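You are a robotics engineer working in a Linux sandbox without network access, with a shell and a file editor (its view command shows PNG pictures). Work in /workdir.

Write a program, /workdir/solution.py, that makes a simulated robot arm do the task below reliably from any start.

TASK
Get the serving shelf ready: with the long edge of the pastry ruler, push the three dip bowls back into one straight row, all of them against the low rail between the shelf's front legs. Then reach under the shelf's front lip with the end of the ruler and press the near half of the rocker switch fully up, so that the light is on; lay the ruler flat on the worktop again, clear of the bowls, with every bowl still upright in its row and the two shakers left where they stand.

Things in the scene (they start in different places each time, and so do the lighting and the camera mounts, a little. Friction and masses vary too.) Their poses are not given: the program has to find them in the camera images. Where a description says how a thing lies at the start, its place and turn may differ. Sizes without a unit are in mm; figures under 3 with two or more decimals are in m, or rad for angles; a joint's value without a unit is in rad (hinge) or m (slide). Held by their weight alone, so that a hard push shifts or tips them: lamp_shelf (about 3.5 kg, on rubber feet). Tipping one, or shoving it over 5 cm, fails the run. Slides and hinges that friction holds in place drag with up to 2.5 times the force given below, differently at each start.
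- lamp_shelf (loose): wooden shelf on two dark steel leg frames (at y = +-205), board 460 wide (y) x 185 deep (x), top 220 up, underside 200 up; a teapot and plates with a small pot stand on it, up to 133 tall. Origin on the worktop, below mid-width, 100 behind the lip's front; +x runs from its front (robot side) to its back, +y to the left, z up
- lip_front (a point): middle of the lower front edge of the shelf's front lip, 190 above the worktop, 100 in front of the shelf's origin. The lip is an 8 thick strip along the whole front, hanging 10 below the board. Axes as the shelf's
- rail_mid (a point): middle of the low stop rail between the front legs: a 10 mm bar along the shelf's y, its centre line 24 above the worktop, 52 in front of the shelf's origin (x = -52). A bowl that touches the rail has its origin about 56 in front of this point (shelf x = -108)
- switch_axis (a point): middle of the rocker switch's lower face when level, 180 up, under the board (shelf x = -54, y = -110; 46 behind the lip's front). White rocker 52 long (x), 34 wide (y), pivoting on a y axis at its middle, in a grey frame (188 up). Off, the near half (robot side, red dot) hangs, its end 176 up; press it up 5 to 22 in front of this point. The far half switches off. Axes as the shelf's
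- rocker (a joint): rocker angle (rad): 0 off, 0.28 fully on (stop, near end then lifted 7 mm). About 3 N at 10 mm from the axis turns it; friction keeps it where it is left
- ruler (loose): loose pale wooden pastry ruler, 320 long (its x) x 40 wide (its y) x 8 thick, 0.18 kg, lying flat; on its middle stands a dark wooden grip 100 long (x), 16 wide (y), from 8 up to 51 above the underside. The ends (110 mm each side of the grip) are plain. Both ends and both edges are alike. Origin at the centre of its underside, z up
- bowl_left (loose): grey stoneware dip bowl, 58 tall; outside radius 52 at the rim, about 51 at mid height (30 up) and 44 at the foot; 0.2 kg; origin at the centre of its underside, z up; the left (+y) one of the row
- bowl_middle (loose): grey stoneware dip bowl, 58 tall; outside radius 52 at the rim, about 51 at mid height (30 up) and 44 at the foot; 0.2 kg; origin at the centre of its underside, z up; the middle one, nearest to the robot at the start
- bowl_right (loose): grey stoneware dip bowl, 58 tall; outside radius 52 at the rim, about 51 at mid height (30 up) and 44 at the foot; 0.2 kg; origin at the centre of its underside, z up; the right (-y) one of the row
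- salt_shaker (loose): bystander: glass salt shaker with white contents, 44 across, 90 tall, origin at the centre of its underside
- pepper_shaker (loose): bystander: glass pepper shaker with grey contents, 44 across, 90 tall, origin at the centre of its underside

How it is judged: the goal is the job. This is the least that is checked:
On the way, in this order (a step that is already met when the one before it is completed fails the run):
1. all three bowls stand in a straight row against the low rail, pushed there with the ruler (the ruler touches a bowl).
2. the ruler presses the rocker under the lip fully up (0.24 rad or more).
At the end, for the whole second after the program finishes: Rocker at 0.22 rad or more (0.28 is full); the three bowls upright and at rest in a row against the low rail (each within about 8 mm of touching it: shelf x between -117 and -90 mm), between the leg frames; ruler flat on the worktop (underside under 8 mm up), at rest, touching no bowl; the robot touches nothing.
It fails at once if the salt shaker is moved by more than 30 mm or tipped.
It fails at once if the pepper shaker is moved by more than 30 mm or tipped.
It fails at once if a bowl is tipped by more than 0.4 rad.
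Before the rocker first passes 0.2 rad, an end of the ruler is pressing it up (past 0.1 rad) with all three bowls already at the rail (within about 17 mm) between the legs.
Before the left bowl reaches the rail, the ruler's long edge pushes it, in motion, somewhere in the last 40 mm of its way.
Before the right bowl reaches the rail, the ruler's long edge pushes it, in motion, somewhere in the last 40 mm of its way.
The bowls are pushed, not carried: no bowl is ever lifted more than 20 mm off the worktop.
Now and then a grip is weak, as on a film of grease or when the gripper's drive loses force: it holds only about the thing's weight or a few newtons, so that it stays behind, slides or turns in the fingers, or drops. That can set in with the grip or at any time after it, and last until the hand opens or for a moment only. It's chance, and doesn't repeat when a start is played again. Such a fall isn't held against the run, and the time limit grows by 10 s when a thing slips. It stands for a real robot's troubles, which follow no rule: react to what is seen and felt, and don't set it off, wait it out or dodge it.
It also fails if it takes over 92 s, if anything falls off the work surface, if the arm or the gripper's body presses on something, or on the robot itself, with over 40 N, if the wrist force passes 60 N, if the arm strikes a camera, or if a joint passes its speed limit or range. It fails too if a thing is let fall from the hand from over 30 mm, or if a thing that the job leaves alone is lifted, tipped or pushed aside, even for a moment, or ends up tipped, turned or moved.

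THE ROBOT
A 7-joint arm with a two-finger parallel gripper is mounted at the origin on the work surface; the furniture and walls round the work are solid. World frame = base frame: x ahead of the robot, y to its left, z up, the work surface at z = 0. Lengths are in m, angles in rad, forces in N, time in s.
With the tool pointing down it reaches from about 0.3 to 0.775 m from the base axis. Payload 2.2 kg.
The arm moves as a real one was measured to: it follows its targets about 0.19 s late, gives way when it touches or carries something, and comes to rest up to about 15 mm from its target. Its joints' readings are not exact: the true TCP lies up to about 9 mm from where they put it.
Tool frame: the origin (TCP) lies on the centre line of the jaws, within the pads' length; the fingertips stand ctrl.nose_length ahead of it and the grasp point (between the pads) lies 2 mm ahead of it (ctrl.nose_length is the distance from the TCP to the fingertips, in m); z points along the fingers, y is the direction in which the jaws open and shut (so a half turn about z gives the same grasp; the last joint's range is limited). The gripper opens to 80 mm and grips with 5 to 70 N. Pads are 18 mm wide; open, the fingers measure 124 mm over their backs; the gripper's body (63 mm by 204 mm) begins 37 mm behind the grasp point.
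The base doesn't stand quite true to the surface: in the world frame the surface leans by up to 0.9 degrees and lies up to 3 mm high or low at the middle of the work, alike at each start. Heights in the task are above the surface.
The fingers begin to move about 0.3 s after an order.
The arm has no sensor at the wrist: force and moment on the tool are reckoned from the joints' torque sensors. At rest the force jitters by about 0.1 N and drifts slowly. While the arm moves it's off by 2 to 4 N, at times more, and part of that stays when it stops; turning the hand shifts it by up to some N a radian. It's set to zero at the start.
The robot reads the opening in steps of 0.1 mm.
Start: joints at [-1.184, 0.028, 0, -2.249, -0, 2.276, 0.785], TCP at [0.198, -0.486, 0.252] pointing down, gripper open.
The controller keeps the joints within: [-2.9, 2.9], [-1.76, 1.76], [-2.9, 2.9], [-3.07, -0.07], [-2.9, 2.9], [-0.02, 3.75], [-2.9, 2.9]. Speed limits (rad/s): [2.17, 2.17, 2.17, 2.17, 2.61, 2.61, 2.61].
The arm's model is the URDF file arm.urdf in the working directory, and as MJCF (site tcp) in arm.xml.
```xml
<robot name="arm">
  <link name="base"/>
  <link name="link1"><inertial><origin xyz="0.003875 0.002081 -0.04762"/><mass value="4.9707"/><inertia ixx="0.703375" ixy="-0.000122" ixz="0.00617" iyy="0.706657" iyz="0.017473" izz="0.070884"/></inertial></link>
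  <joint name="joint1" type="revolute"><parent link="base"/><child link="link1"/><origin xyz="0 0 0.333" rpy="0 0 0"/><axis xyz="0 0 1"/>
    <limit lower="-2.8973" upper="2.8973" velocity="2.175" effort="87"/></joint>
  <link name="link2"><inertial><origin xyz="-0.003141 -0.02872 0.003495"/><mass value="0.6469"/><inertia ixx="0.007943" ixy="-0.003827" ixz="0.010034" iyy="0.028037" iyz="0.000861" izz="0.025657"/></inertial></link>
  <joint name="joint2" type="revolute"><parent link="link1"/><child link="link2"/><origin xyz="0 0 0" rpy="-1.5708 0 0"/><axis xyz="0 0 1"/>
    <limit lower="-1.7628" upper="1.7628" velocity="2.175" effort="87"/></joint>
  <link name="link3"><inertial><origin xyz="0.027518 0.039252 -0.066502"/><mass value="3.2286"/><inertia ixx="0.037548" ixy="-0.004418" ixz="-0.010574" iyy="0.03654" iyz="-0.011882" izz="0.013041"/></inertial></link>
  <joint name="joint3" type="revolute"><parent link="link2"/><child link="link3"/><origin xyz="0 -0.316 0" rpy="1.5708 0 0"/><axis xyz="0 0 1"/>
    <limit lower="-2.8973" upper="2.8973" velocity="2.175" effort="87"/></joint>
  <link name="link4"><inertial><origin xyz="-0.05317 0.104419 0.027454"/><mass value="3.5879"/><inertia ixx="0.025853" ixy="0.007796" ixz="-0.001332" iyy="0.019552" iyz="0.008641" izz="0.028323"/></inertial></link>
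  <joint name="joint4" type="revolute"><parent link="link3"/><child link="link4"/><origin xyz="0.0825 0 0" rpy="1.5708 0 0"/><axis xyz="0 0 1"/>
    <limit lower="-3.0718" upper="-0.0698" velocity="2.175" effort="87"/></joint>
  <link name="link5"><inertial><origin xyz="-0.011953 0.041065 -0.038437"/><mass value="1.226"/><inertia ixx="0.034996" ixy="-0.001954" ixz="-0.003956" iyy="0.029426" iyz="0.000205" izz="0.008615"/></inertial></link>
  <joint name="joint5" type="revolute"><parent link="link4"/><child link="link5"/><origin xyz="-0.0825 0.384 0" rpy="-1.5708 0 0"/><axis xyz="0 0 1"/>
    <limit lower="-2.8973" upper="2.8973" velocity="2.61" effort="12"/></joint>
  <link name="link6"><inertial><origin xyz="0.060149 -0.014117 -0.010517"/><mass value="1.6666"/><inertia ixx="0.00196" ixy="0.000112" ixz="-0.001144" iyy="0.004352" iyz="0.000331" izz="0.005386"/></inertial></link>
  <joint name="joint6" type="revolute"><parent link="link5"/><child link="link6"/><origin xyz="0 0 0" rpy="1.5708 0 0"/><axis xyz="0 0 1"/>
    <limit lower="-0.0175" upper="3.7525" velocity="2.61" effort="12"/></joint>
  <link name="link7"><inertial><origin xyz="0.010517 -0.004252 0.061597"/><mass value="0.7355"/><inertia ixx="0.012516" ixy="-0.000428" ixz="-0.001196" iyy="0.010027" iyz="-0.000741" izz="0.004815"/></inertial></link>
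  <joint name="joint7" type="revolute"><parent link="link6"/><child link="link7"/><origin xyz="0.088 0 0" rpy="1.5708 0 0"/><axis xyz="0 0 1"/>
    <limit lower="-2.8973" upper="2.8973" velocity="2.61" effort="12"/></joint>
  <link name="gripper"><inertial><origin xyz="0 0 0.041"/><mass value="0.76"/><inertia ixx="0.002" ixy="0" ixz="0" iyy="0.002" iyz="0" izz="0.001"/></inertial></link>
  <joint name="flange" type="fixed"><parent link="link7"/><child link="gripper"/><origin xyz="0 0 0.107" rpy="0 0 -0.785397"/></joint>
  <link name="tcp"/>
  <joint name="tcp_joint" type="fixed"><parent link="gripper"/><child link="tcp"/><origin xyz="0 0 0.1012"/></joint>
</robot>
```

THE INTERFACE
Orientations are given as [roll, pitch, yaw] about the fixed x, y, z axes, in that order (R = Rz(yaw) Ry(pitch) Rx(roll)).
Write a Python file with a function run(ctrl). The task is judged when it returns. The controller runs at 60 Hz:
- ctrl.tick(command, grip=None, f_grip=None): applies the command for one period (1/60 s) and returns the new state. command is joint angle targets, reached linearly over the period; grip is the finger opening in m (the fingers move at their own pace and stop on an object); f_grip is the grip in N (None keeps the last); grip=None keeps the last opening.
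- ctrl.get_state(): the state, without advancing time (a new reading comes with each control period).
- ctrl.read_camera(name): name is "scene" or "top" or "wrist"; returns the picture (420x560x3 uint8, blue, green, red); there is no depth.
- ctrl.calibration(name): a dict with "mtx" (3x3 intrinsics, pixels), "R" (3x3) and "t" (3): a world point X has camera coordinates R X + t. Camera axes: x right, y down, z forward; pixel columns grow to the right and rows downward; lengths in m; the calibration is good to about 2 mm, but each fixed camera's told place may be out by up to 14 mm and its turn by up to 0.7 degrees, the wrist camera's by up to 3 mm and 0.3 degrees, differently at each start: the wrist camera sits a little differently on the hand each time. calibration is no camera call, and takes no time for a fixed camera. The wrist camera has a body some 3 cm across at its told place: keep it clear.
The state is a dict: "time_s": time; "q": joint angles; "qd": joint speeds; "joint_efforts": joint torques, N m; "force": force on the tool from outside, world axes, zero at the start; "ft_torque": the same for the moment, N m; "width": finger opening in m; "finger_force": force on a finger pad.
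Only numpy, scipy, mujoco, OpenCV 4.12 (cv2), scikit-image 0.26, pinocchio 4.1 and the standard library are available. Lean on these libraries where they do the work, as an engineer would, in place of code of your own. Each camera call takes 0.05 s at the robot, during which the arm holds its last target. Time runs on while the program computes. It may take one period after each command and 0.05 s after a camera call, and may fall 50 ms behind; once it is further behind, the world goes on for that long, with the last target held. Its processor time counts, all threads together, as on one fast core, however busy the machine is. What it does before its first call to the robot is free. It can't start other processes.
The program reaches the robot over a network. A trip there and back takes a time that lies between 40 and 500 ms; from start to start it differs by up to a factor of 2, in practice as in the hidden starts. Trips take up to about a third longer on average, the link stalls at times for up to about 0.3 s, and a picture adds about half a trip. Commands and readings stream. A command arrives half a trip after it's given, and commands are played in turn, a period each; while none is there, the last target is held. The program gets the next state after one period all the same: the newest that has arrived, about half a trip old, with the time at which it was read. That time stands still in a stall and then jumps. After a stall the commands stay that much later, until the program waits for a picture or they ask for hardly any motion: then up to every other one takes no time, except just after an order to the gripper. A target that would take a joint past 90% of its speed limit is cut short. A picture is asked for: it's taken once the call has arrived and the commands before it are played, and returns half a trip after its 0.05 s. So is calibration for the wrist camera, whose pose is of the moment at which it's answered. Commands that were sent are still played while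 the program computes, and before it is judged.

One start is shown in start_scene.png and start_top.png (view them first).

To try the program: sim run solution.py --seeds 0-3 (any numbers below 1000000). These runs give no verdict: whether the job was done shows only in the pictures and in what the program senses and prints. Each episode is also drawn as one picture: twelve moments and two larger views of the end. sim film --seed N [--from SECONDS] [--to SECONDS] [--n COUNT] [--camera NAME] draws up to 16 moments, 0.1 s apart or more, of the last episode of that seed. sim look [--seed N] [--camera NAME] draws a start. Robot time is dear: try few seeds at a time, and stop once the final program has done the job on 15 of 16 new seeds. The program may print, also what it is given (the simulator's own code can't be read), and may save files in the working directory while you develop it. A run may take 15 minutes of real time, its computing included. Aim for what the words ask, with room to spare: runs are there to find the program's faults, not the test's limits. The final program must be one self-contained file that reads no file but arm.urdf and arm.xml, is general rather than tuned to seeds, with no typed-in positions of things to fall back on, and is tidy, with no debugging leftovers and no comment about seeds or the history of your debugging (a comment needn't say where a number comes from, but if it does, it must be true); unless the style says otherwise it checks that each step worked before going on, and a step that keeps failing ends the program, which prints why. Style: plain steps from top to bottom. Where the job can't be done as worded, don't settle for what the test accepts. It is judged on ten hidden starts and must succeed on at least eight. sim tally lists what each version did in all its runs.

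View /workdir/start_scene.png

View /workdir/start_top.png

```bash
cd /workdir; ls -la; cat arm.xml; sim --help; nproc
```

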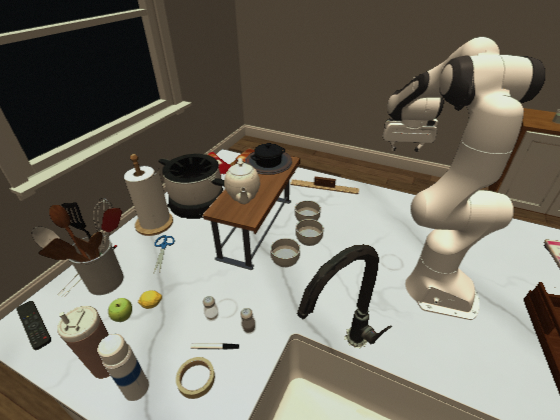

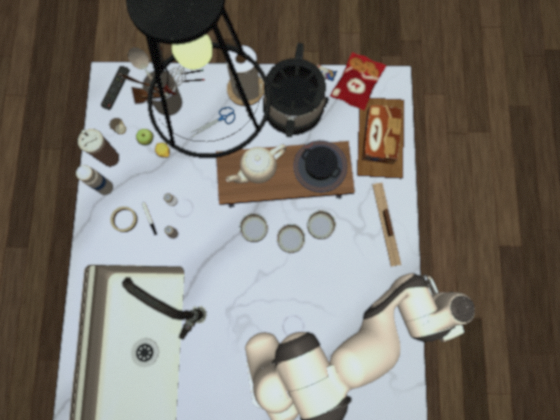

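```text
total 660
drwxr-xr-x  3 agent agent   4096 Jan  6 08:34 .
drwxr-xr-x 23 root  root    4096 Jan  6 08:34 ..
-rw-r--r--  1 agent agent   3571 Jan  1  1970 arm.urdf
-rw-r--r--  1 agent agent   2543 Jan  1  1970 arm.xml
drwxr-xr-x  2 agent agent   4096 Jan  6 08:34 pics
-rw-r--r--  1 agent agent 319870 Jan  1  1970 start_scene.png
-rw-r--r--  1 agent agent 328259 Jan  1  1970 start_top.png
<mujoco model="arm">
  <compiler angle="radian" eulerseq="XYZ"/>
  <worldbody>
    <body name="link1" pos="0 0 0.333" euler="0 0 0">
      <joint name="joint1" axis="0 0 1" range="-2.8973 2.8973" armature="0.187"/>
      <inertial pos="0.003875 0.002081 -0.04762" mass="4.9707" fullinertia="0.703375 0.706657 0.070884 -0.000122 0.00617 0.017473"/>
      <body name="link2" pos="0 0 0" euler="-1.5708 0 0">
        <joint name="joint2" axis="0 0 1" range="-1.7628 1.7628" armature="0.0886"/>
        <inertial pos="-0.003141 -0.02872 0.003495" mass="0.6469" fullinertia="0.007943 0.028037 0.025657 -0.003827 0.010034 0.000861"/>
        <body name="link3" pos="0 -0.316 0" euler="1.5708 0 0">
          <joint name="joint3" axis="0 0 1" range="-2.8973 2.8973" armature="0.0942"/>
          <inertial pos="0.027518 0.039252 -0.066502" mass="3.2286" fullinertia="0.037548 0.03654 0.013041 -0.004418 -0.010574 -0.011882"/>
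          <body name="link4" pos="0.0825 0 0" euler="1.5708 0 0">
            <joint name="joint4" axis="0 0 1" range="-3.0718 -0.0698" armature="0.119"/>
            <inertial pos="-0.05317 0.104419 0.027454" mass="3.5879" fullinertia="0.025853 0.019552 0.028323 0.007796 -0.001332 0.008641"/>
            <body name="link5" pos="-0.0825 0.384 0" euler="-1.5708 0 0">
              <joint name="joint5" axis="0 0 1" range="-2.8973 2.8973" armature="0.0706"/>
              <inertial pos="-0.011953 0.041065 -0.038437" mass="1.226" fullinertia="0.034996 0.029426 0.008615 -0.001954 -0.003956 0.000205"/>
              <body name="link6" pos="0 0 0" euler="1.5708 0 0">
                <joint name="joint6" axis="0 0 1" range="-0.0175 3.7525" armature="0.0382"/>
                <inertial pos="0.060149 -0.014117 -0.010517" mass="1.6666" fullinertia="0.00196 0.004352 0.005386 0.000112 -0.001144 0.000331"/>
                <body name="link7" pos="0.088 0 0" euler="1.5708 0 0">
                  <joint name="joint7" axis="0 0 1" range="-2.8973 2.8973" armature="0.0348"/>
                  <inertial pos="0.010517 -0.004252 0.061597" mass="0.7355" fullinertia="0.012516 0.010027 0.004815 -0.000428 -0.001196 -0.000741"/>
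                  <body name="gripper" pos="0 0 0.107" euler="0 0 -0.785397">
                    <inertial pos="0 0 0.041" mass="0.76" diaginertia="0.002 0.002 0.001"/>
                    <site name="tcp" pos="0 0 0.1012"/>
                  </body>
                </body>
              </body>
            </body>
          </body>
        </body>
      </body>
    </body>
  </worldbody>
</mujoco>usage: sim [-h] {run,look,film,tally} ...

positional arguments:
  {run,look,film,tally}

options:
  -h, --help            show this help message and exit
4
```

```bash
cd /workdir; for c in run look film tally; do sim $c --help; done; for s in 1 2 3 4 5 6; do sim look --seed $s --camera top; done; sim look --seed 1 --camera wrist; sim look --seed 1 --camera scene; ls pics; python3 -c "import matplotlib"
```

```text
usage: sim run [-h] [--seeds SEEDS] [--film] program

positional arguments:
  program

options:
  -h, --help     show this help message and exit
  --seeds SEEDS
  --film
usage: sim look [-h] [--seed SEED] [--camera CAMERA]

options:
  -h, --help       show this help message and exit
  --seed SEED
  --camera CAMERA
usage: sim film [-h] [--seed SEED] [--from START] [--to STOP] [--n N]
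                [--camera CAMERA]

options:
  -h, --help       show this help message and exit
  --seed SEED
  --from START
  --to STOP
  --n N
  --camera CAMERA
usage: sim tally [-h] [program]

positional arguments:
  program

options:
  -h, --help  show this help message and exit
picture: /workdir/pics/look_1.png
picture: /workdir/pics/look_2.png
picture: /workdir/pics/look_3.png
picture: /workdir/pics/look_4.png
picture: /workdir/pics/look_5.png
picture: /workdir/pics/look_6.png
picture: /workdir/pics/look_7.png
picture: /workdir/pics/look_8.png
look_1.png
look_2.png
look_3.png
look_4.png
look_5.png
look_6.png
look_7.png
look_8.png
Traceback (most recent call last):
  File "<string>", line 1, in <module>
    import matplotlib
ModuleNotFoundError: No module named 'matplotlib'
```

```bash
cd /workdir; python3 -c "
import cv2,numpy as np
im=[cv2.imread(f'pics/look_{i}.png') for i in range(1,9)]
print([i.shape for i in im])
im=[cv2.resize(i,(560,420)) for i in im]
im.append(im[0]*0)
cv2.imwrite('m.png',np.vstack([np.hstack(im[i:i+3]) for i in (0,3,6)]))"
```

View /workdir/m.png

```text
[(420, 560, 3), (420, 560, 3), (420, 560, 3), (420, 560, 3), (420, 560, 3), (420, 560, 3), (420, 560, 3), (420, 560, 3)]
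```

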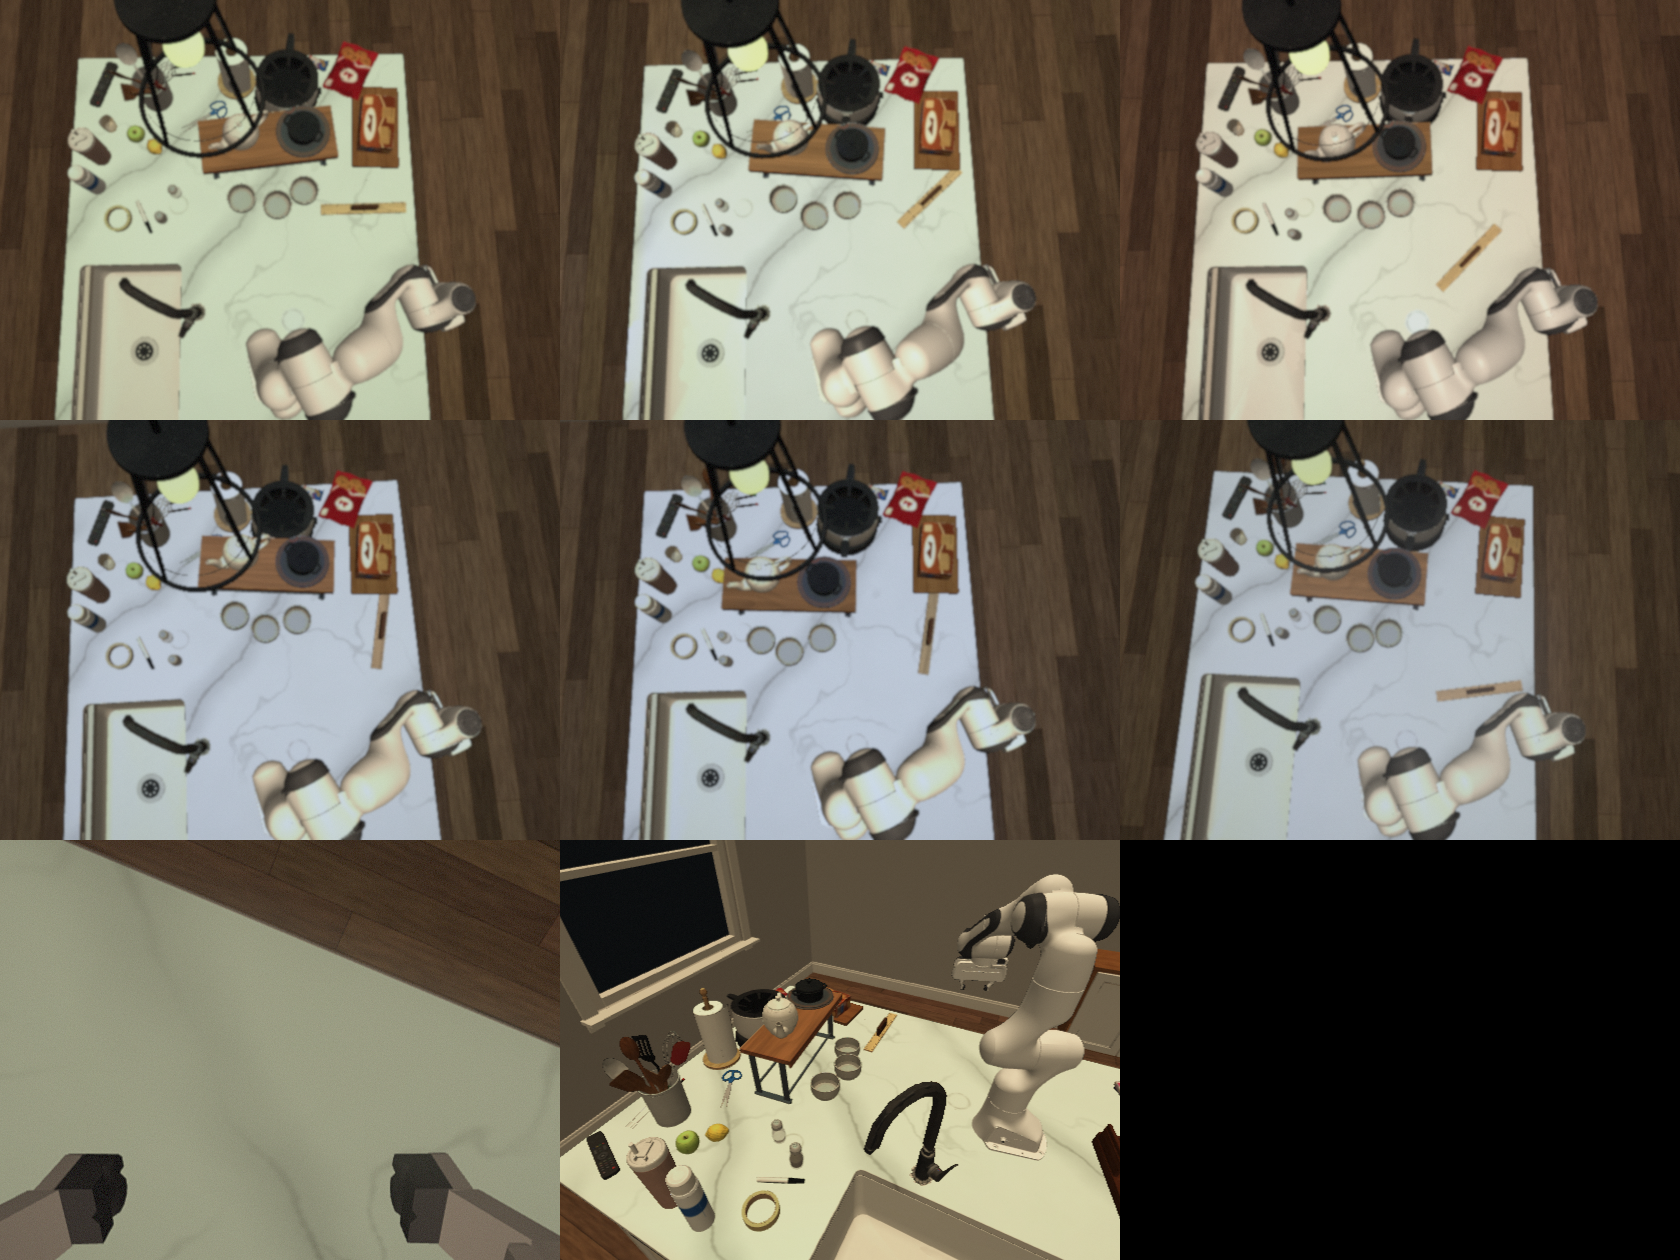

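```bash
cd /workdir; mkdir -p d; cat > p0.py <<'E'
import numpy as np, mujoco, time
np.set_printoptions(precision=4,suppress=True)
def run(ctrl):
    m=mujoco.MjModel.from_xml_path('arm.xml'); d=mujoco.MjData(m)
    s=ctrl.get_state(); print(s, ctrl.nose_length, [a for a in dir(ctrl) if a[0]!='_'])
    d.qpos[:]=s['q']; mujoco.mj_kinematics(m,d)
    p=d.site_xpos[0]; R=d.site_xmat[0].reshape(3,3); print(p,R)
    for n in ('scene','top','wrist'):
        c=ctrl.calibration(n); print(n,c, -c['R'].T@c['t'], ctrl.get_state()['time_s'])
    print(R.T@(-c['R'].T@c['t']-p), R.T@c['R'].T)
    for i in range(3):
        ctrl.read_camera('wrist'); print(ctrl.get_state()['time_s'], ctrl.tick(s['q'])['time_s'])
E
sim run p0.py --seeds 0-1
```

```text
seed 0: ran (1.87 s)
  peaks (forces smoothed over 0.04 s; joint_speed as a share of its limit): {'wrist_N': 0.19, 'joint_speed': 0.01}
  printed:
    {'time_s': 0.0, 'q': array([-1.1841,  0.0281,  0.0002, -2.2526, -0.    ,  2.2761,  0.7855]), 'qd': array([-0.0024, -0.0012, -0.0016, -0.0003,  0.0007,  0.0031,  0.0006]), 'joint_efforts': array([  0.1431, -29.7663,   0.2203,  21.3772,   0.4659,   2.4359,
             0.1101]), 'force': array([0., 0., 0.]), 'ft_torque': array([-0.0023, -0.0015, -0.0034]), 'finger_force': 0.0, 'width': 0.08053500000000001} 0.011 ['Unreachable', 'calibration', 'get_state', 'nose_length', 'read_camera', 'tick']
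    [ 0.1975 -0.4847  0.2503] [[ 0.3772 -0.9261 -0.0017]
     [-0.9261 -0.3772  0.0042]
     [-0.0045 -0.     -1.    ]]
    scene {'mtx': array([[334.3856,   0.    , 279.9041],
           [  0.    , 334.3856, 209.4225],
           [  0.    ,   0.    ,   1.    ]]), 'R': array([[-0.9115, -0.4112, -0.0124],
           [-0.2457,  0.5684, -0.7852],
           [ 0.33  , -0.7127, -0.6191]]), 't': array([0.4629, 0.2444, 1.1014])} [0.1185 0.8364 0.8795] 0.0
    top {'mtx': array([[480.4217,   0.    , 277.0347],
           [  0.    , 480.4217, 204.077 ],
           [  0.    ,   0.    ,   1.    ]]), 'R': array([[-0.0086, -0.9999,  0.0096],
           [-0.9791,  0.0064, -0.2034],
           [ 0.2033, -0.0111, -0.9791]]), 't': array([0.0068, 0.5767, 1.7001])} [0.2191 0.022  1.7818] 0.0
    wrist {'mtx': array([[368.2441,   0.    , 279.3344],
           [  0.    , 368.2441, 203.935 ],
           [  0.    ,   0.    ,   1.    ]]), 'R': array([[-0.9258, -0.3779,  0.0005],
           [-0.3557,  0.8718,  0.3369],
           [-0.1278,  0.3117, -0.9416]]), 't': array([-0.0067,  0.4496,  0.5123])} [ 0.2191 -0.5542  0.3309] 0.0333
    [ 0.0721  0.0061 -0.0809] [[ 0.0008 -0.9431 -0.3326]
     [ 1.      0.0005  0.0008]
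     [-0.0005 -0.3326  0.9431]]
    0.1833 0.2
    0.3417 0.35
    0.5 0.5167
seed 1: ran (1.99 s)
  peaks (forces smoothed over 0.04 s; joint_speed as a share of its limit): {'wrist_N': 0.19, 'joint_speed': 0.01}
  printed:
    {'time_s': 0.0, 'q': array([-1.1841,  0.0281,  0.0001, -2.2526,  0.    ,  2.2762,  0.7854]), 'qd': array([-0.0021, -0.0003,  0.0029,  0.0018,  0.001 ,  0.0013,  0.0013]), 'joint_efforts': array([  0.148 , -29.7299,   0.2378,  21.4206,   0.4984,   2.4498,
             0.1096]), 'force': array([0., 0., 0.]), 'ft_torque': array([ 0.0034, -0.0077,  0.0023]), 'finger_force': 0.0, 'width': 0.08053500000000001} 0.011 ['Unreachable', 'calibration', 'get_state', 'nose_length', 'read_camera', 'tick']
    [ 0.1975 -0.4847  0.2503] [[ 0.3772 -0.9261 -0.0017]
     [-0.9261 -0.3772  0.0042]
     [-0.0045 -0.     -1.    ]]
    scene {'mtx': array([[334.3856,   0.    , 279.9041],
           [  0.    , 334.3856, 209.4225],
           [  0.    ,   0.    ,   1.    ]]), 'R': array([[-0.8896, -0.4568, -0.0003],
           [-0.2829,  0.5514, -0.7848],
           [ 0.3587, -0.6981, -0.6197]]), 't': array([0.5146, 0.2527, 1.0906])} [0.1382 0.8571 0.8743] 0.0
    top {'mtx': array([[480.4217,   0.    , 277.0347],
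           [  0.    , 480.4217, 204.077 ],
           [  0.    ,   0.    ,   1.    ]]), 'R': array([[-0.0187, -0.9998,  0.0049],
           [-0.9825,  0.0175, -0.1853],
           [ 0.1852, -0.0082, -0.9827]]), 't': array([0.0095, 0.5332, 1.7018])} [0.209  0.0142 1.771 ] 0.0
    wrist {'mtx': array([[368.2441,   0.    , 279.3344],
           [  0.    , 368.2441, 203.935 ],
           [  0.    ,   0.    ,   1.    ]]), 'R': array([[-0.9258, -0.3779,  0.0005],
           [-0.3557,  0.8718,  0.3369],
           [-0.1278,  0.3117, -0.9416]]), 't': array([-0.0067,  0.4496,  0.5123])} [ 0.2191 -0.5542  0.3309] 0.0417
    [ 0.0721  0.0061 -0.0809] [[ 0.0007 -0.9431 -0.3326]
     [ 1.      0.0005  0.0007]
     [-0.0005 -0.3326  0.9431]]
    0.2083 0.225
    0.4 0.4167
    0.5917 0.6083
seed 0 drawn, picture: /workdir/pics/film_2_0.png
seed 1 drawn, picture: /workdir/pics/film_2_1.png
2 run
```

```bash
cd /workdir; cat > lib0.py <<'E'
import numpy as np, mujoco, pickle, cv2
from scipy.spatial.transform import Rotation as Rot, Slerp
np.set_printoptions(precision=4,suppress=True,linewidth=150)
m=mujoco.MjModel.from_xml_path('arm.xml'); d=mujoco.MjData(m)
def fk(q):
    d.qpos[:]=q; mujoco.mj_kinematics(m,d); return d.site_xpos[0].copy(), d.site_xmat[0].reshape(3,3).copy()
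def ik(p,R,q):
    q=q.copy(); J=np.zeros((6,7))
    for i in range(30):
        a,B=fk(q); mujoco.mj_comPos(m,d); mujoco.mj_jacSite(m,d,J[:3],J[3:],0)
        e=np.r_[p-a,Rot.from_matrix(R@B.T).as_rotvec()]
        if np.abs(e).max()<2e-5: break
        Jp=J.T@np.linalg.inv(J@J.T+1e-5*np.eye(6)); n=np.zeros(7); n[2]=-0.1*q[2]*(i==0)
        q+=Jp@(e-J@n)+n
    return q
def down(yaw,pitch=0): return Rot.from_euler('ZYX',[yaw,-pitch,np.pi]).as_matrix()
class A:
    def __init__(s,c):
        s.c=c; s.s=c.get_state(); s.q=s.s['q'].copy(); s.p,s.R=fk(s.q); s.log=[]; s.im={}
    def tick(s,**k):
        s.s=s.c.tick(s.q,**k); s.log.append((s.q.copy(),s.s))
    def wait(s,t,**k):
        for i in range(int(t*60)): s.tick(**k)
    def move(s,p,R,T):
        p=np.array(p); p0,R0=s.p,s.R; w=Rot.from_matrix(R@R0.T).as_rotvec(); n=int(T*60)
        for i in range(1,n+1):
            u=i/n; u=u**3*(10-15*u+6*u*u)
            s.p=p0+u*(p-p0); s.R=Rot.from_rotvec(u*w).as_matrix()@R0; s.q=ik(s.p,s.R,s.q); s.tick()
    def snap(s,n,cam='wrist'):
        im=s.c.read_camera(cam); c=s.c.calibration(cam); s.tick(); s.im[n]=(im,c,s.s)
        p,R=fk(s.s['q']); print(n,round(s.s['time_s'],2),p-s.p,Rot.from_matrix(R@s.R.T).as_rotvec(),s.s['force'],R.T@(-c['R'].T@c['t']-p))
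    def save(s,n):
        import os; k=len([f for f in os.listdir('d') if f.startswith(n)])
        import time
        pickle.dump((s.im,s.log),open(f'd/{n}_{int(s.im["top"][0].sum())}.pk','wb'))
E
cat lib0.py > p1.py; cat >> p1.py <<'E'
def run(c):
    a=A(c); a.snap('top','top'); a.snap('scene','scene')
    a.move([.40,-.36,.42],down(-.7,.3),1.6); a.wait(.6); a.snap('A')
    a.move([.38,-.0,.42],down(0,.55),1.6); a.wait(.6); a.snap('B')
    a.move([.36,-.0,.33],down(0,.7),1.2); a.wait(.6); a.snap('C')
    a.move([.42,-.08,.22],down(0,1.1),1.6); a.wait(.6); a.snap('D')
    a.save('s')
E
sim run p1.py --seeds 0-2; ls d
```

```text
seed 0: ran (10.95 s)
  peaks (forces smoothed over 0.04 s; joint_speed as a share of its limit): {'wrist_N': 2.74, 'joint_speed': 0.68}
  printed:
    top 0.13 [ 0.  0. -0.] [0.     0.     0.0001] [ 0.0131 -0.0826  0.0134] [-0.4681 -0.2112 -1.5294]
    scene 0.28 [-0.      0.     -0.0001] [0.0001 0.0001 0.    ] [ 0.0041 -0.5234  0.2267] [-1.2562 -0.4253 -0.6235]
    A 2.72 [ 0.0002  0.0004 -0.0081] [-0.0038  0.001  -0.014 ] [-3.1016  1.6694 -4.5478] [ 0.0721  0.0061 -0.0809]
    B 5.14 [ 0.0001  0.0004 -0.0056] [0.0024 0.0298 0.0049] [-6.4311 -2.8125 -3.3087] [ 0.0721  0.0061 -0.081 ]
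    C 7.17 [ 0.0107 -0.0015  0.0161] [-0.0076 -0.0084  0.002 ] [-5.6584 -1.3979 -4.0506] [ 0.0721  0.0061 -0.0809]
    D 9.59 [-0.0462  0.0004 -0.1158] [-0.0026  0.5687 -0.0091] [-5.9252 -2.6592 -2.6574] [ 0.0721  0.0061 -0.081 ]
seed 1: ran (11.19 s)
  peaks (forces smoothed over 0.04 s; joint_speed as a share of its limit): {'wrist_N': 2.76, 'joint_speed': 0.68}
  printed:
    top 0.14 [-0. -0.  0.] [-0. -0. -0.] [-0.0006 -0.0177  0.0064] [-0.4646 -0.1989 -1.5187]
    scene 0.33 [-0.0001  0.0001 -0.0002] [ 0.0004  0.0002 -0.0001] [0.2562 0.0437 0.3527] [-1.268  -0.4512 -0.618 ]
    A 2.8 [ 0.0002  0.0004 -0.0082] [-0.0037  0.001  -0.014 ] [ 0.466   4.1358 -0.2191] [ 0.0721  0.0061 -0.0809]
    B 5.27 [ 0.0001  0.0004 -0.0056] [0.0024 0.0298 0.005 ] [-0.2764  4.7589  2.0638] [ 0.0721  0.0061 -0.081 ]
    C 7.33 [ 0.0107 -0.0015  0.0161] [-0.0077 -0.0085  0.002 ] [0.2882 6.3224 1.8036] [ 0.0721  0.0061 -0.0809]
    D 9.81 [-0.0462  0.0004 -0.1159] [-0.0025  0.5689 -0.0091] [-0.3748  5.7506  3.2   ] [ 0.0721  0.0061 -0.081 ]
seed 2: ran (11.21 s)
  peaks (forces smoothed over 0.04 s; joint_speed as a share of its limit): {'wrist_N': 2.73, 'joint_speed': 0.68}
  printed:
    top 0.15 [-0.0001 -0.      0.    ] [ 0.     -0.     -0.0002] [-0.0302 -0.0865 -0.0821] [-0.457  -0.1886 -1.5566]
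    scene 0.33 [-0.0001  0.0001 -0.0001] [ 0.0004  0.0001 -0.0001] [ 0.1771 -0.5576 -0.0421] [-1.2646 -0.4209 -0.6239]
    A 2.81 [ 0.0002  0.0004 -0.0082] [-0.0037  0.001  -0.014 ] [-0.1422 -0.1712  0.5691] [ 0.0721  0.0061 -0.0809]
    B 5.28 [ 0.0001  0.0004 -0.0056] [0.0024 0.0298 0.0049] [1.0918 1.229  1.8152] [ 0.0721  0.0061 -0.0809]
    C 7.35 [ 0.0107 -0.0015  0.0161] [-0.0077 -0.0084  0.002 ] [-0.6931  0.9482 -0.2819] [ 0.0721  0.0061 -0.0809]
    D 9.82 [-0.0462  0.0004 -0.1159] [-0.0025  0.5688 -0.0091] [-1.6351  0.2483  1.9135] [ 0.0721  0.0061 -0.081 ]
seed 0 drawn, picture: /workdir/pics/film_5_0.png
seed 1 drawn, picture: /workdir/pics/film_5_1.png
seed 2 drawn, picture: /workdir/pics/film_5_2.png
3 run
s_79758565.pk
s_81682087.pk
s_83219656.pk
```

```bash
cd /workdir; python3 -c "
import cv2,numpy as np,pickle,glob
np.set_printoptions(precision=3,suppress=True,linewidth=150)
r=[]
for f in sorted(glob.glob('d/s_*')):
  im,log=pickle.load(open(f,'rb'))
  r.append(np.hstack([im[k][0] for k in 'ABCD']))
for k in 'ABCD': print(im[k][2]['q'])
for q,s in log[::8]: print(round(s['time_s'],2),(s['q']-q),s['force'])
cv2.imwrite('m.png',np.vstack(r))"
```

View /workdir/m.png

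```text
[-0.787 -0.235  0.051 -2.21   0.02   2.276  0.753]
[-0.124 -0.88   0.117 -2.776  0.162  2.416  0.663]
[-0.026 -0.898  0.043 -3.065  0.078  2.875  0.726]
[-0.273  0.2   -0.1   -2.991 -0.359  3.724  0.779]
0.15 [-0. -0. -0.  0.  0. -0.  0.] [-0.03  -0.086 -0.082]
0.45 [-0.001  0.002 -0.001 -0.002 -0.    -0.     0.   ] [0.407 0.062 0.433]
0.58 [-0.007  0.015 -0.005  0.002 -0.003 -0.     0.003] [ 0.354 -0.176  0.74 ]
0.72 [-0.024  0.044 -0.015  0.013 -0.009 -0.     0.01 ] [ 0.413 -0.235  0.859]
0.85 [-0.048  0.087 -0.027  0.026 -0.018  0.001  0.02 ] [-1.602 -0.953 -0.184]
0.98 [-0.075  0.125 -0.033  0.034 -0.029  0.004  0.031] [-0.494 -1.31  -0.025]
1.12 [-0.098  0.141 -0.032  0.03  -0.039  0.008  0.042] [-1.595 -3.247  0.122]
1.25 [-0.112  0.131 -0.025  0.012 -0.039  0.014  0.046] [0.679 0.223 0.005]
1.38 [-0.113  0.102 -0.014 -0.013 -0.031  0.018  0.045] [ 1.726  0.073 -0.882]
1.52 [-0.104  0.064 -0.001 -0.037 -0.022  0.021  0.043] [ 0.937 -0.28   0.955]
1.65 [-0.086  0.031  0.011 -0.05  -0.016  0.023  0.039] [-0.268 -0.691  0.376]
1.78 [-0.065  0.011  0.024 -0.044 -0.01   0.024  0.033] [-0.434  0.622 -0.96 ]
1.92 [-0.05   0.004  0.037 -0.03  -0.005  0.024  0.027] [0.854 1.199 1.304]
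2.05 [-0.029  0.003  0.032 -0.02  -0.006  0.024  0.026] [ 1.21  -0.684 -0.038]
2.18 [-0.016  0.003  0.022 -0.018 -0.005  0.024  0.023] [-0.028 -0.75  -0.197]
2.32 [-0.014  0.003  0.017 -0.018 -0.005  0.024  0.02 ] [-0.868 -0.017  0.596]
2.45 [-0.014  0.003  0.016 -0.018 -0.005  0.024  0.018] [-0.359 -0.115  0.488]
2.84 [-0.015  0.003  0.017 -0.018 -0.005  0.024  0.018] [-0.19  -0.153  0.49 ]
2.98 [-0.029  0.012  0.026 -0.009 -0.004  0.02   0.019] [-0.166 -0.131  0.425]
3.11 [-0.047  0.046  0.027  0.029 -0.013  0.008  0.033] [-0.148 -0.522  0.524]
3.24 [-0.07   0.113  0.019  0.099 -0.033 -0.014  0.057] [ 0.39  -1.426  0.881]
3.38 [-0.103  0.195  0.009  0.181 -0.061 -0.039  0.082] [ 1.985 -2.164  0.892]
3.51 [-0.139  0.262 -0.003  0.238 -0.081 -0.063  0.093] [ 0.397 -3.88  -0.205]
3.64 [-0.169  0.295 -0.021  0.257 -0.087 -0.071  0.082] [-0.312 -1.23   1.143]
3.77 [-0.19   0.286 -0.036  0.237 -0.081 -0.07   0.056] [ 0.732 -0.863  1.553]
3.91 [-0.195  0.239 -0.038  0.192 -0.065 -0.071  0.028] [-0.245  1.178  1.189]
4.04 [-0.178  0.17  -0.028  0.137 -0.042 -0.07   0.006] [ 1.899 -0.165  0.842]
4.17 [-0.141  0.103 -0.01   0.086 -0.015 -0.064 -0.016] [-1.51   0.823  1.045]
4.31 [-0.096  0.053  0.01   0.047  0.009 -0.051 -0.031] [0.788 1.411 0.28 ]
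4.44 [-0.052  0.025  0.021  0.022  0.023 -0.037 -0.031] [0.671 2.831 1.979]
4.58 [-0.023  0.016  0.02   0.011  0.023 -0.027 -0.021] [-0.12   2.704  2.777]
4.71 [-0.015  0.016  0.017  0.009  0.02  -0.023 -0.019] [0.497 1.13  2.002]
4.84 [-0.015  0.016  0.014  0.009  0.02  -0.023 -0.019] [1.026 1.353 1.724]
4.97 [-0.015  0.016  0.014  0.009  0.02  -0.023 -0.019] [1.096 1.181 1.752]
5.37 [-0.024  0.016  0.022  0.01   0.031 -0.025 -0.027] [1.119 1.29  1.716]
5.5 [-0.04   0.019  0.036  0.025  0.048 -0.043 -0.04 ] [1.016 1.413 1.828]
5.63 [-0.052  0.029  0.041  0.062  0.05  -0.084 -0.045] [0.582 1.428 2.048]
5.77 [-0.053  0.042  0.039  0.108  0.043 -0.135 -0.043] [0.426 0.3   3.166]
5.9 [-0.05   0.051  0.034  0.144  0.038 -0.178 -0.039] [-1.513  2.023  2.56 ]
6.03 [-0.045  0.049  0.031  0.155  0.035 -0.198 -0.037] [0.129 1.371 0.856]
6.17 [-0.039  0.037  0.029  0.136  0.034 -0.187 -0.035] [0.127 0.643 0.983]
6.3 [-0.032  0.026  0.027  0.097  0.035 -0.144 -0.034] [ 1.45  -1.965 -0.276]
6.43 [-0.024  0.023  0.025  0.06   0.035 -0.08  -0.033] [-1.095  0.6   -0.669]
6.57 [-0.018  0.023  0.021  0.05   0.03  -0.036 -0.028] [-1.96   0.214 -0.371]
6.7 [-0.015  0.022  0.017  0.05   0.024 -0.023 -0.025] [-1.354  0.563 -0.414]
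6.83 [-0.014  0.021  0.015  0.05   0.022 -0.02  -0.024] [-0.634  0.664 -0.388]
6.97 [-0.014  0.021  0.015  0.05   0.022 -0.02  -0.024] [-0.591  0.939 -0.417]
7.35 [-0.014  0.021  0.015  0.05   0.022 -0.02  -0.024] [-0.693  0.948 -0.282]
7.48 [-0.015  0.018  0.019  0.051  0.028 -0.027 -0.026] [-0.713  0.983 -0.312]
7.62 [-0.016 -0.001  0.03   0.059  0.032 -0.065 -0.019] [-0.711  0.872 -0.25 ]
7.75 [-0.017 -0.05   0.05   0.073  0.03  -0.148  0.002] [-0.199  0.962 -1.096]
7.88 [-0.03  -0.137  0.086  0.087  0.022 -0.265  0.04 ] [-1.775  0.807 -1.189]
8.02 [-0.081 -0.248  0.166  0.095  0.023 -0.393  0.09 ] [-0.095  0.117  1.129]
8.15 [-0.171 -0.357  0.309  0.085  0.116 -0.498  0.071] [-2.011  0.816  1.492]
8.28 [-0.123 -0.463  0.325  0.048  0.31  -0.555 -0.083] [-1.582  0.472  1.97 ]
8.42 [ 0.108 -0.506  0.065 -0.002  0.314 -0.542 -0.168] [ 1.568 -0.545  3.296]
8.55 [ 0.266 -0.446 -0.166 -0.045  0.176 -0.548 -0.116] [-1.46  -1.085 -0.835]
8.68 [ 0.311 -0.357 -0.242 -0.074  0.093 -0.575 -0.047] [-0.228  1.116 -0.752]
8.82 [ 0.291 -0.271 -0.244 -0.086  0.054 -0.582 -0.011] [-0.227 -0.098 -0.184]
8.95 [ 0.24  -0.191 -0.211 -0.075  0.035 -0.58  -0.001] [-0.427  1.708 -1.674]
9.08 [ 0.168 -0.126 -0.15  -0.054  0.027 -0.579 -0.001] [-0.657  1.522  0.239]
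9.22 [ 0.112 -0.078 -0.099 -0.036  0.023 -0.577 -0.001] [-0.96  -0.859 -0.155]
9.35 [ 0.074 -0.047 -0.064 -0.024  0.021 -0.575 -0.001] [-0.259  0.566  0.962]
9.48 [ 0.053 -0.03  -0.044 -0.017  0.02  -0.574 -0.001] [-1.478 -0.04   1.231]
```

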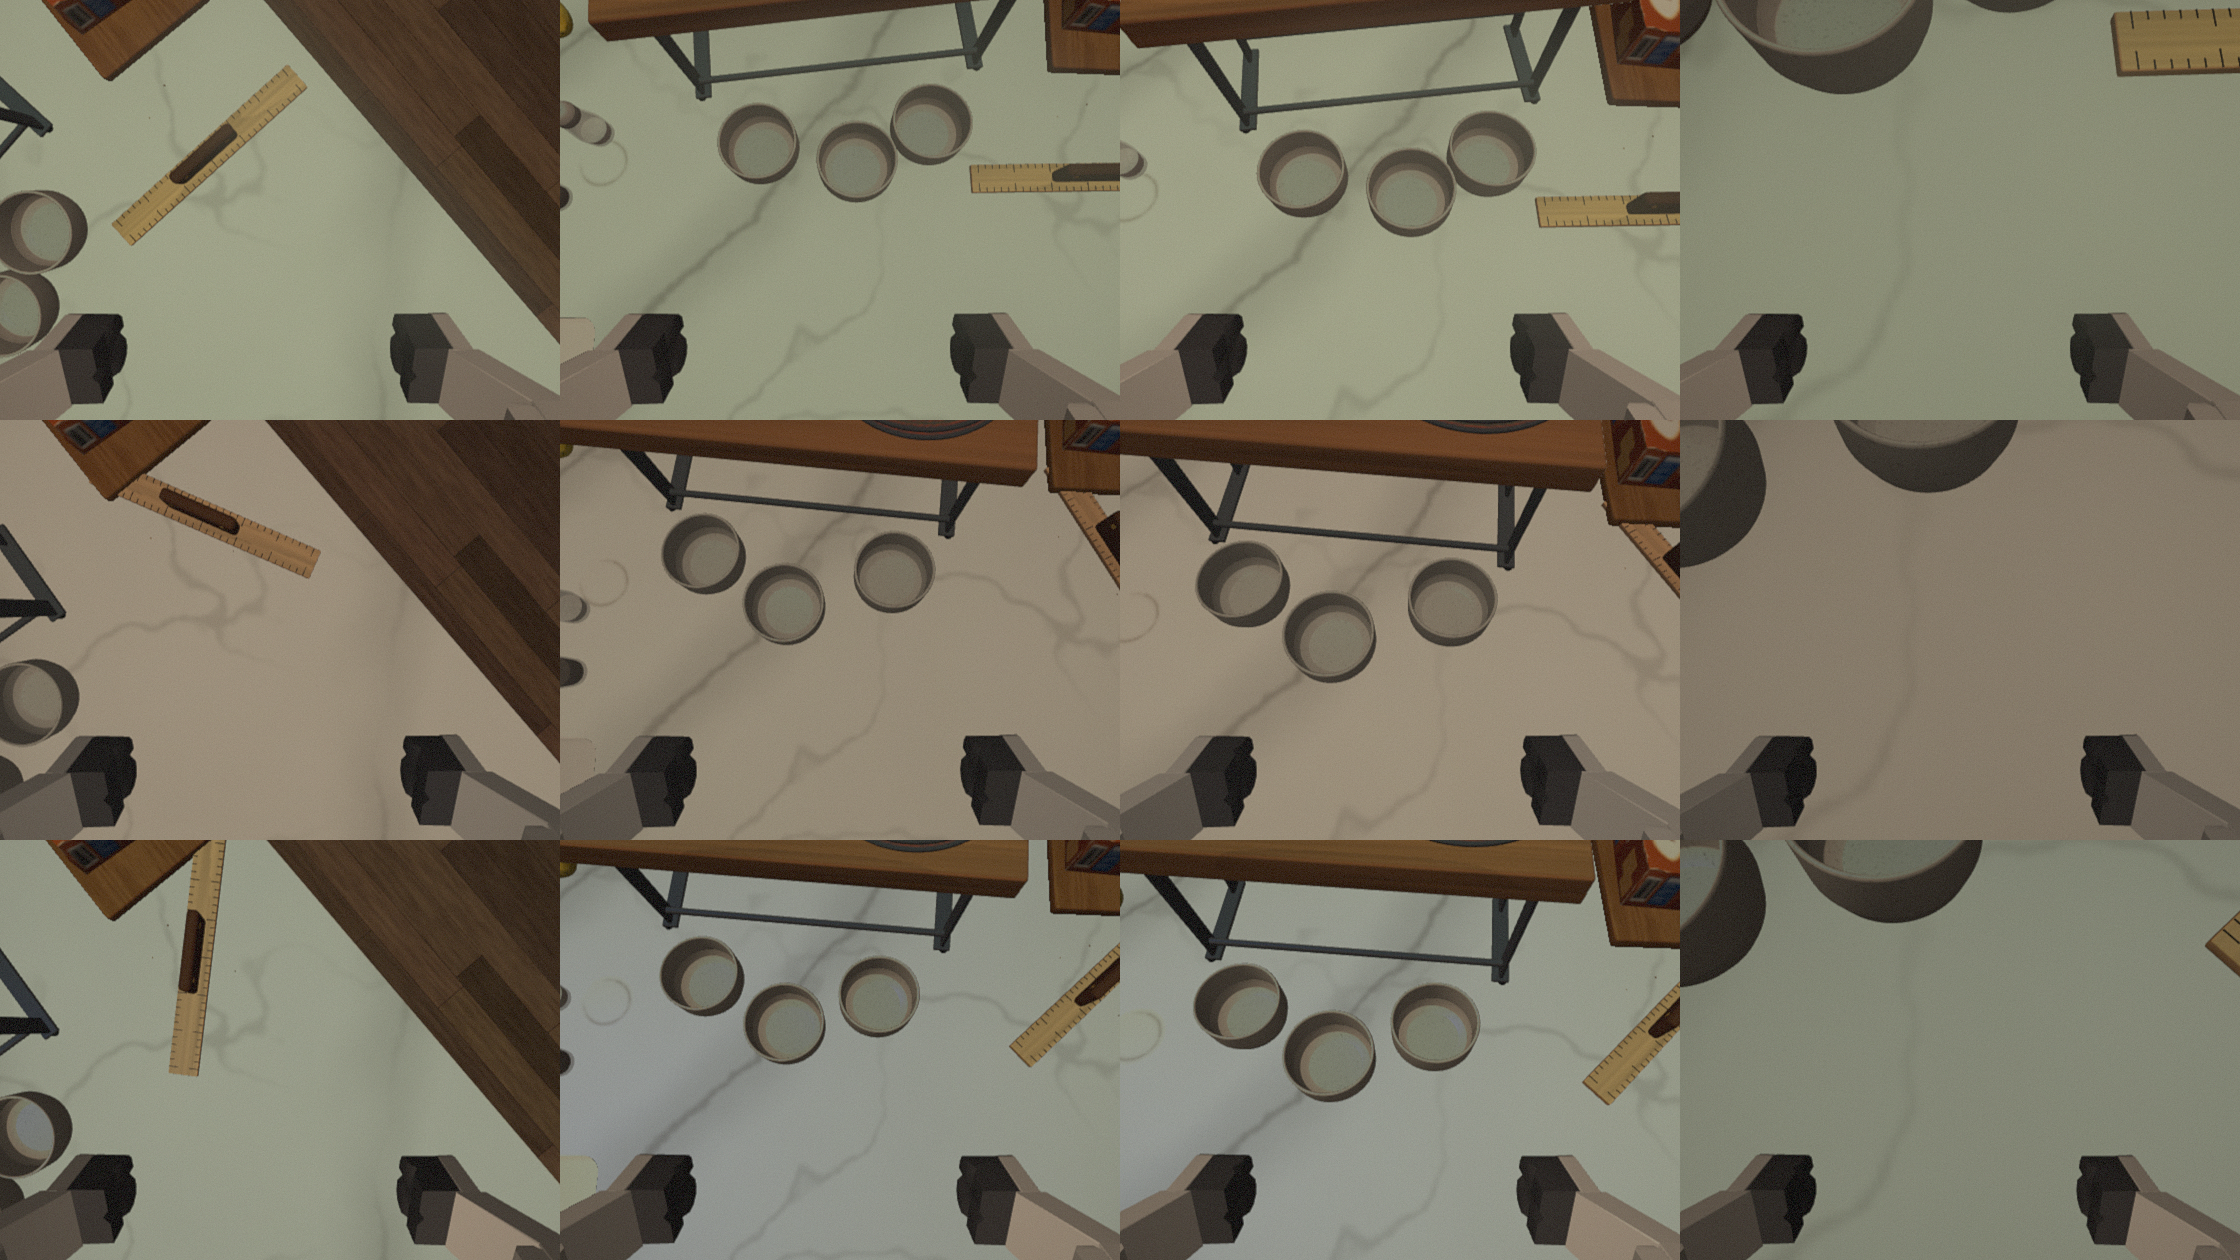

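```bash
cd /workdir; python3 -c "
import cv2,numpy as np,pickle,glob
S=[pickle.load(open(f,'rb'))[0] for f in sorted(glob.glob('d/s_*'))]
z=lambda im,x,y:cv2.convertScaleAbs(cv2.resize(im[y:y+150,x:x+250],None,fx=4,fy=4,interpolation=cv2.INTER_CUBIC),alpha=1.5)
cv2.imwrite('m.png',np.vstack([np.hstack([z(S[1]['A'][0],80,20),z(S[0]['A'][0],90,80)]),np.hstack([z(S[0]['C'][0],0,0),z(S[1]['C'][0],310,20)]),np.hstack([z(S[0]['C'][0],130,100),z(S[1]['scene'][0],170,140)])]))"
```

View /workdir/m.png

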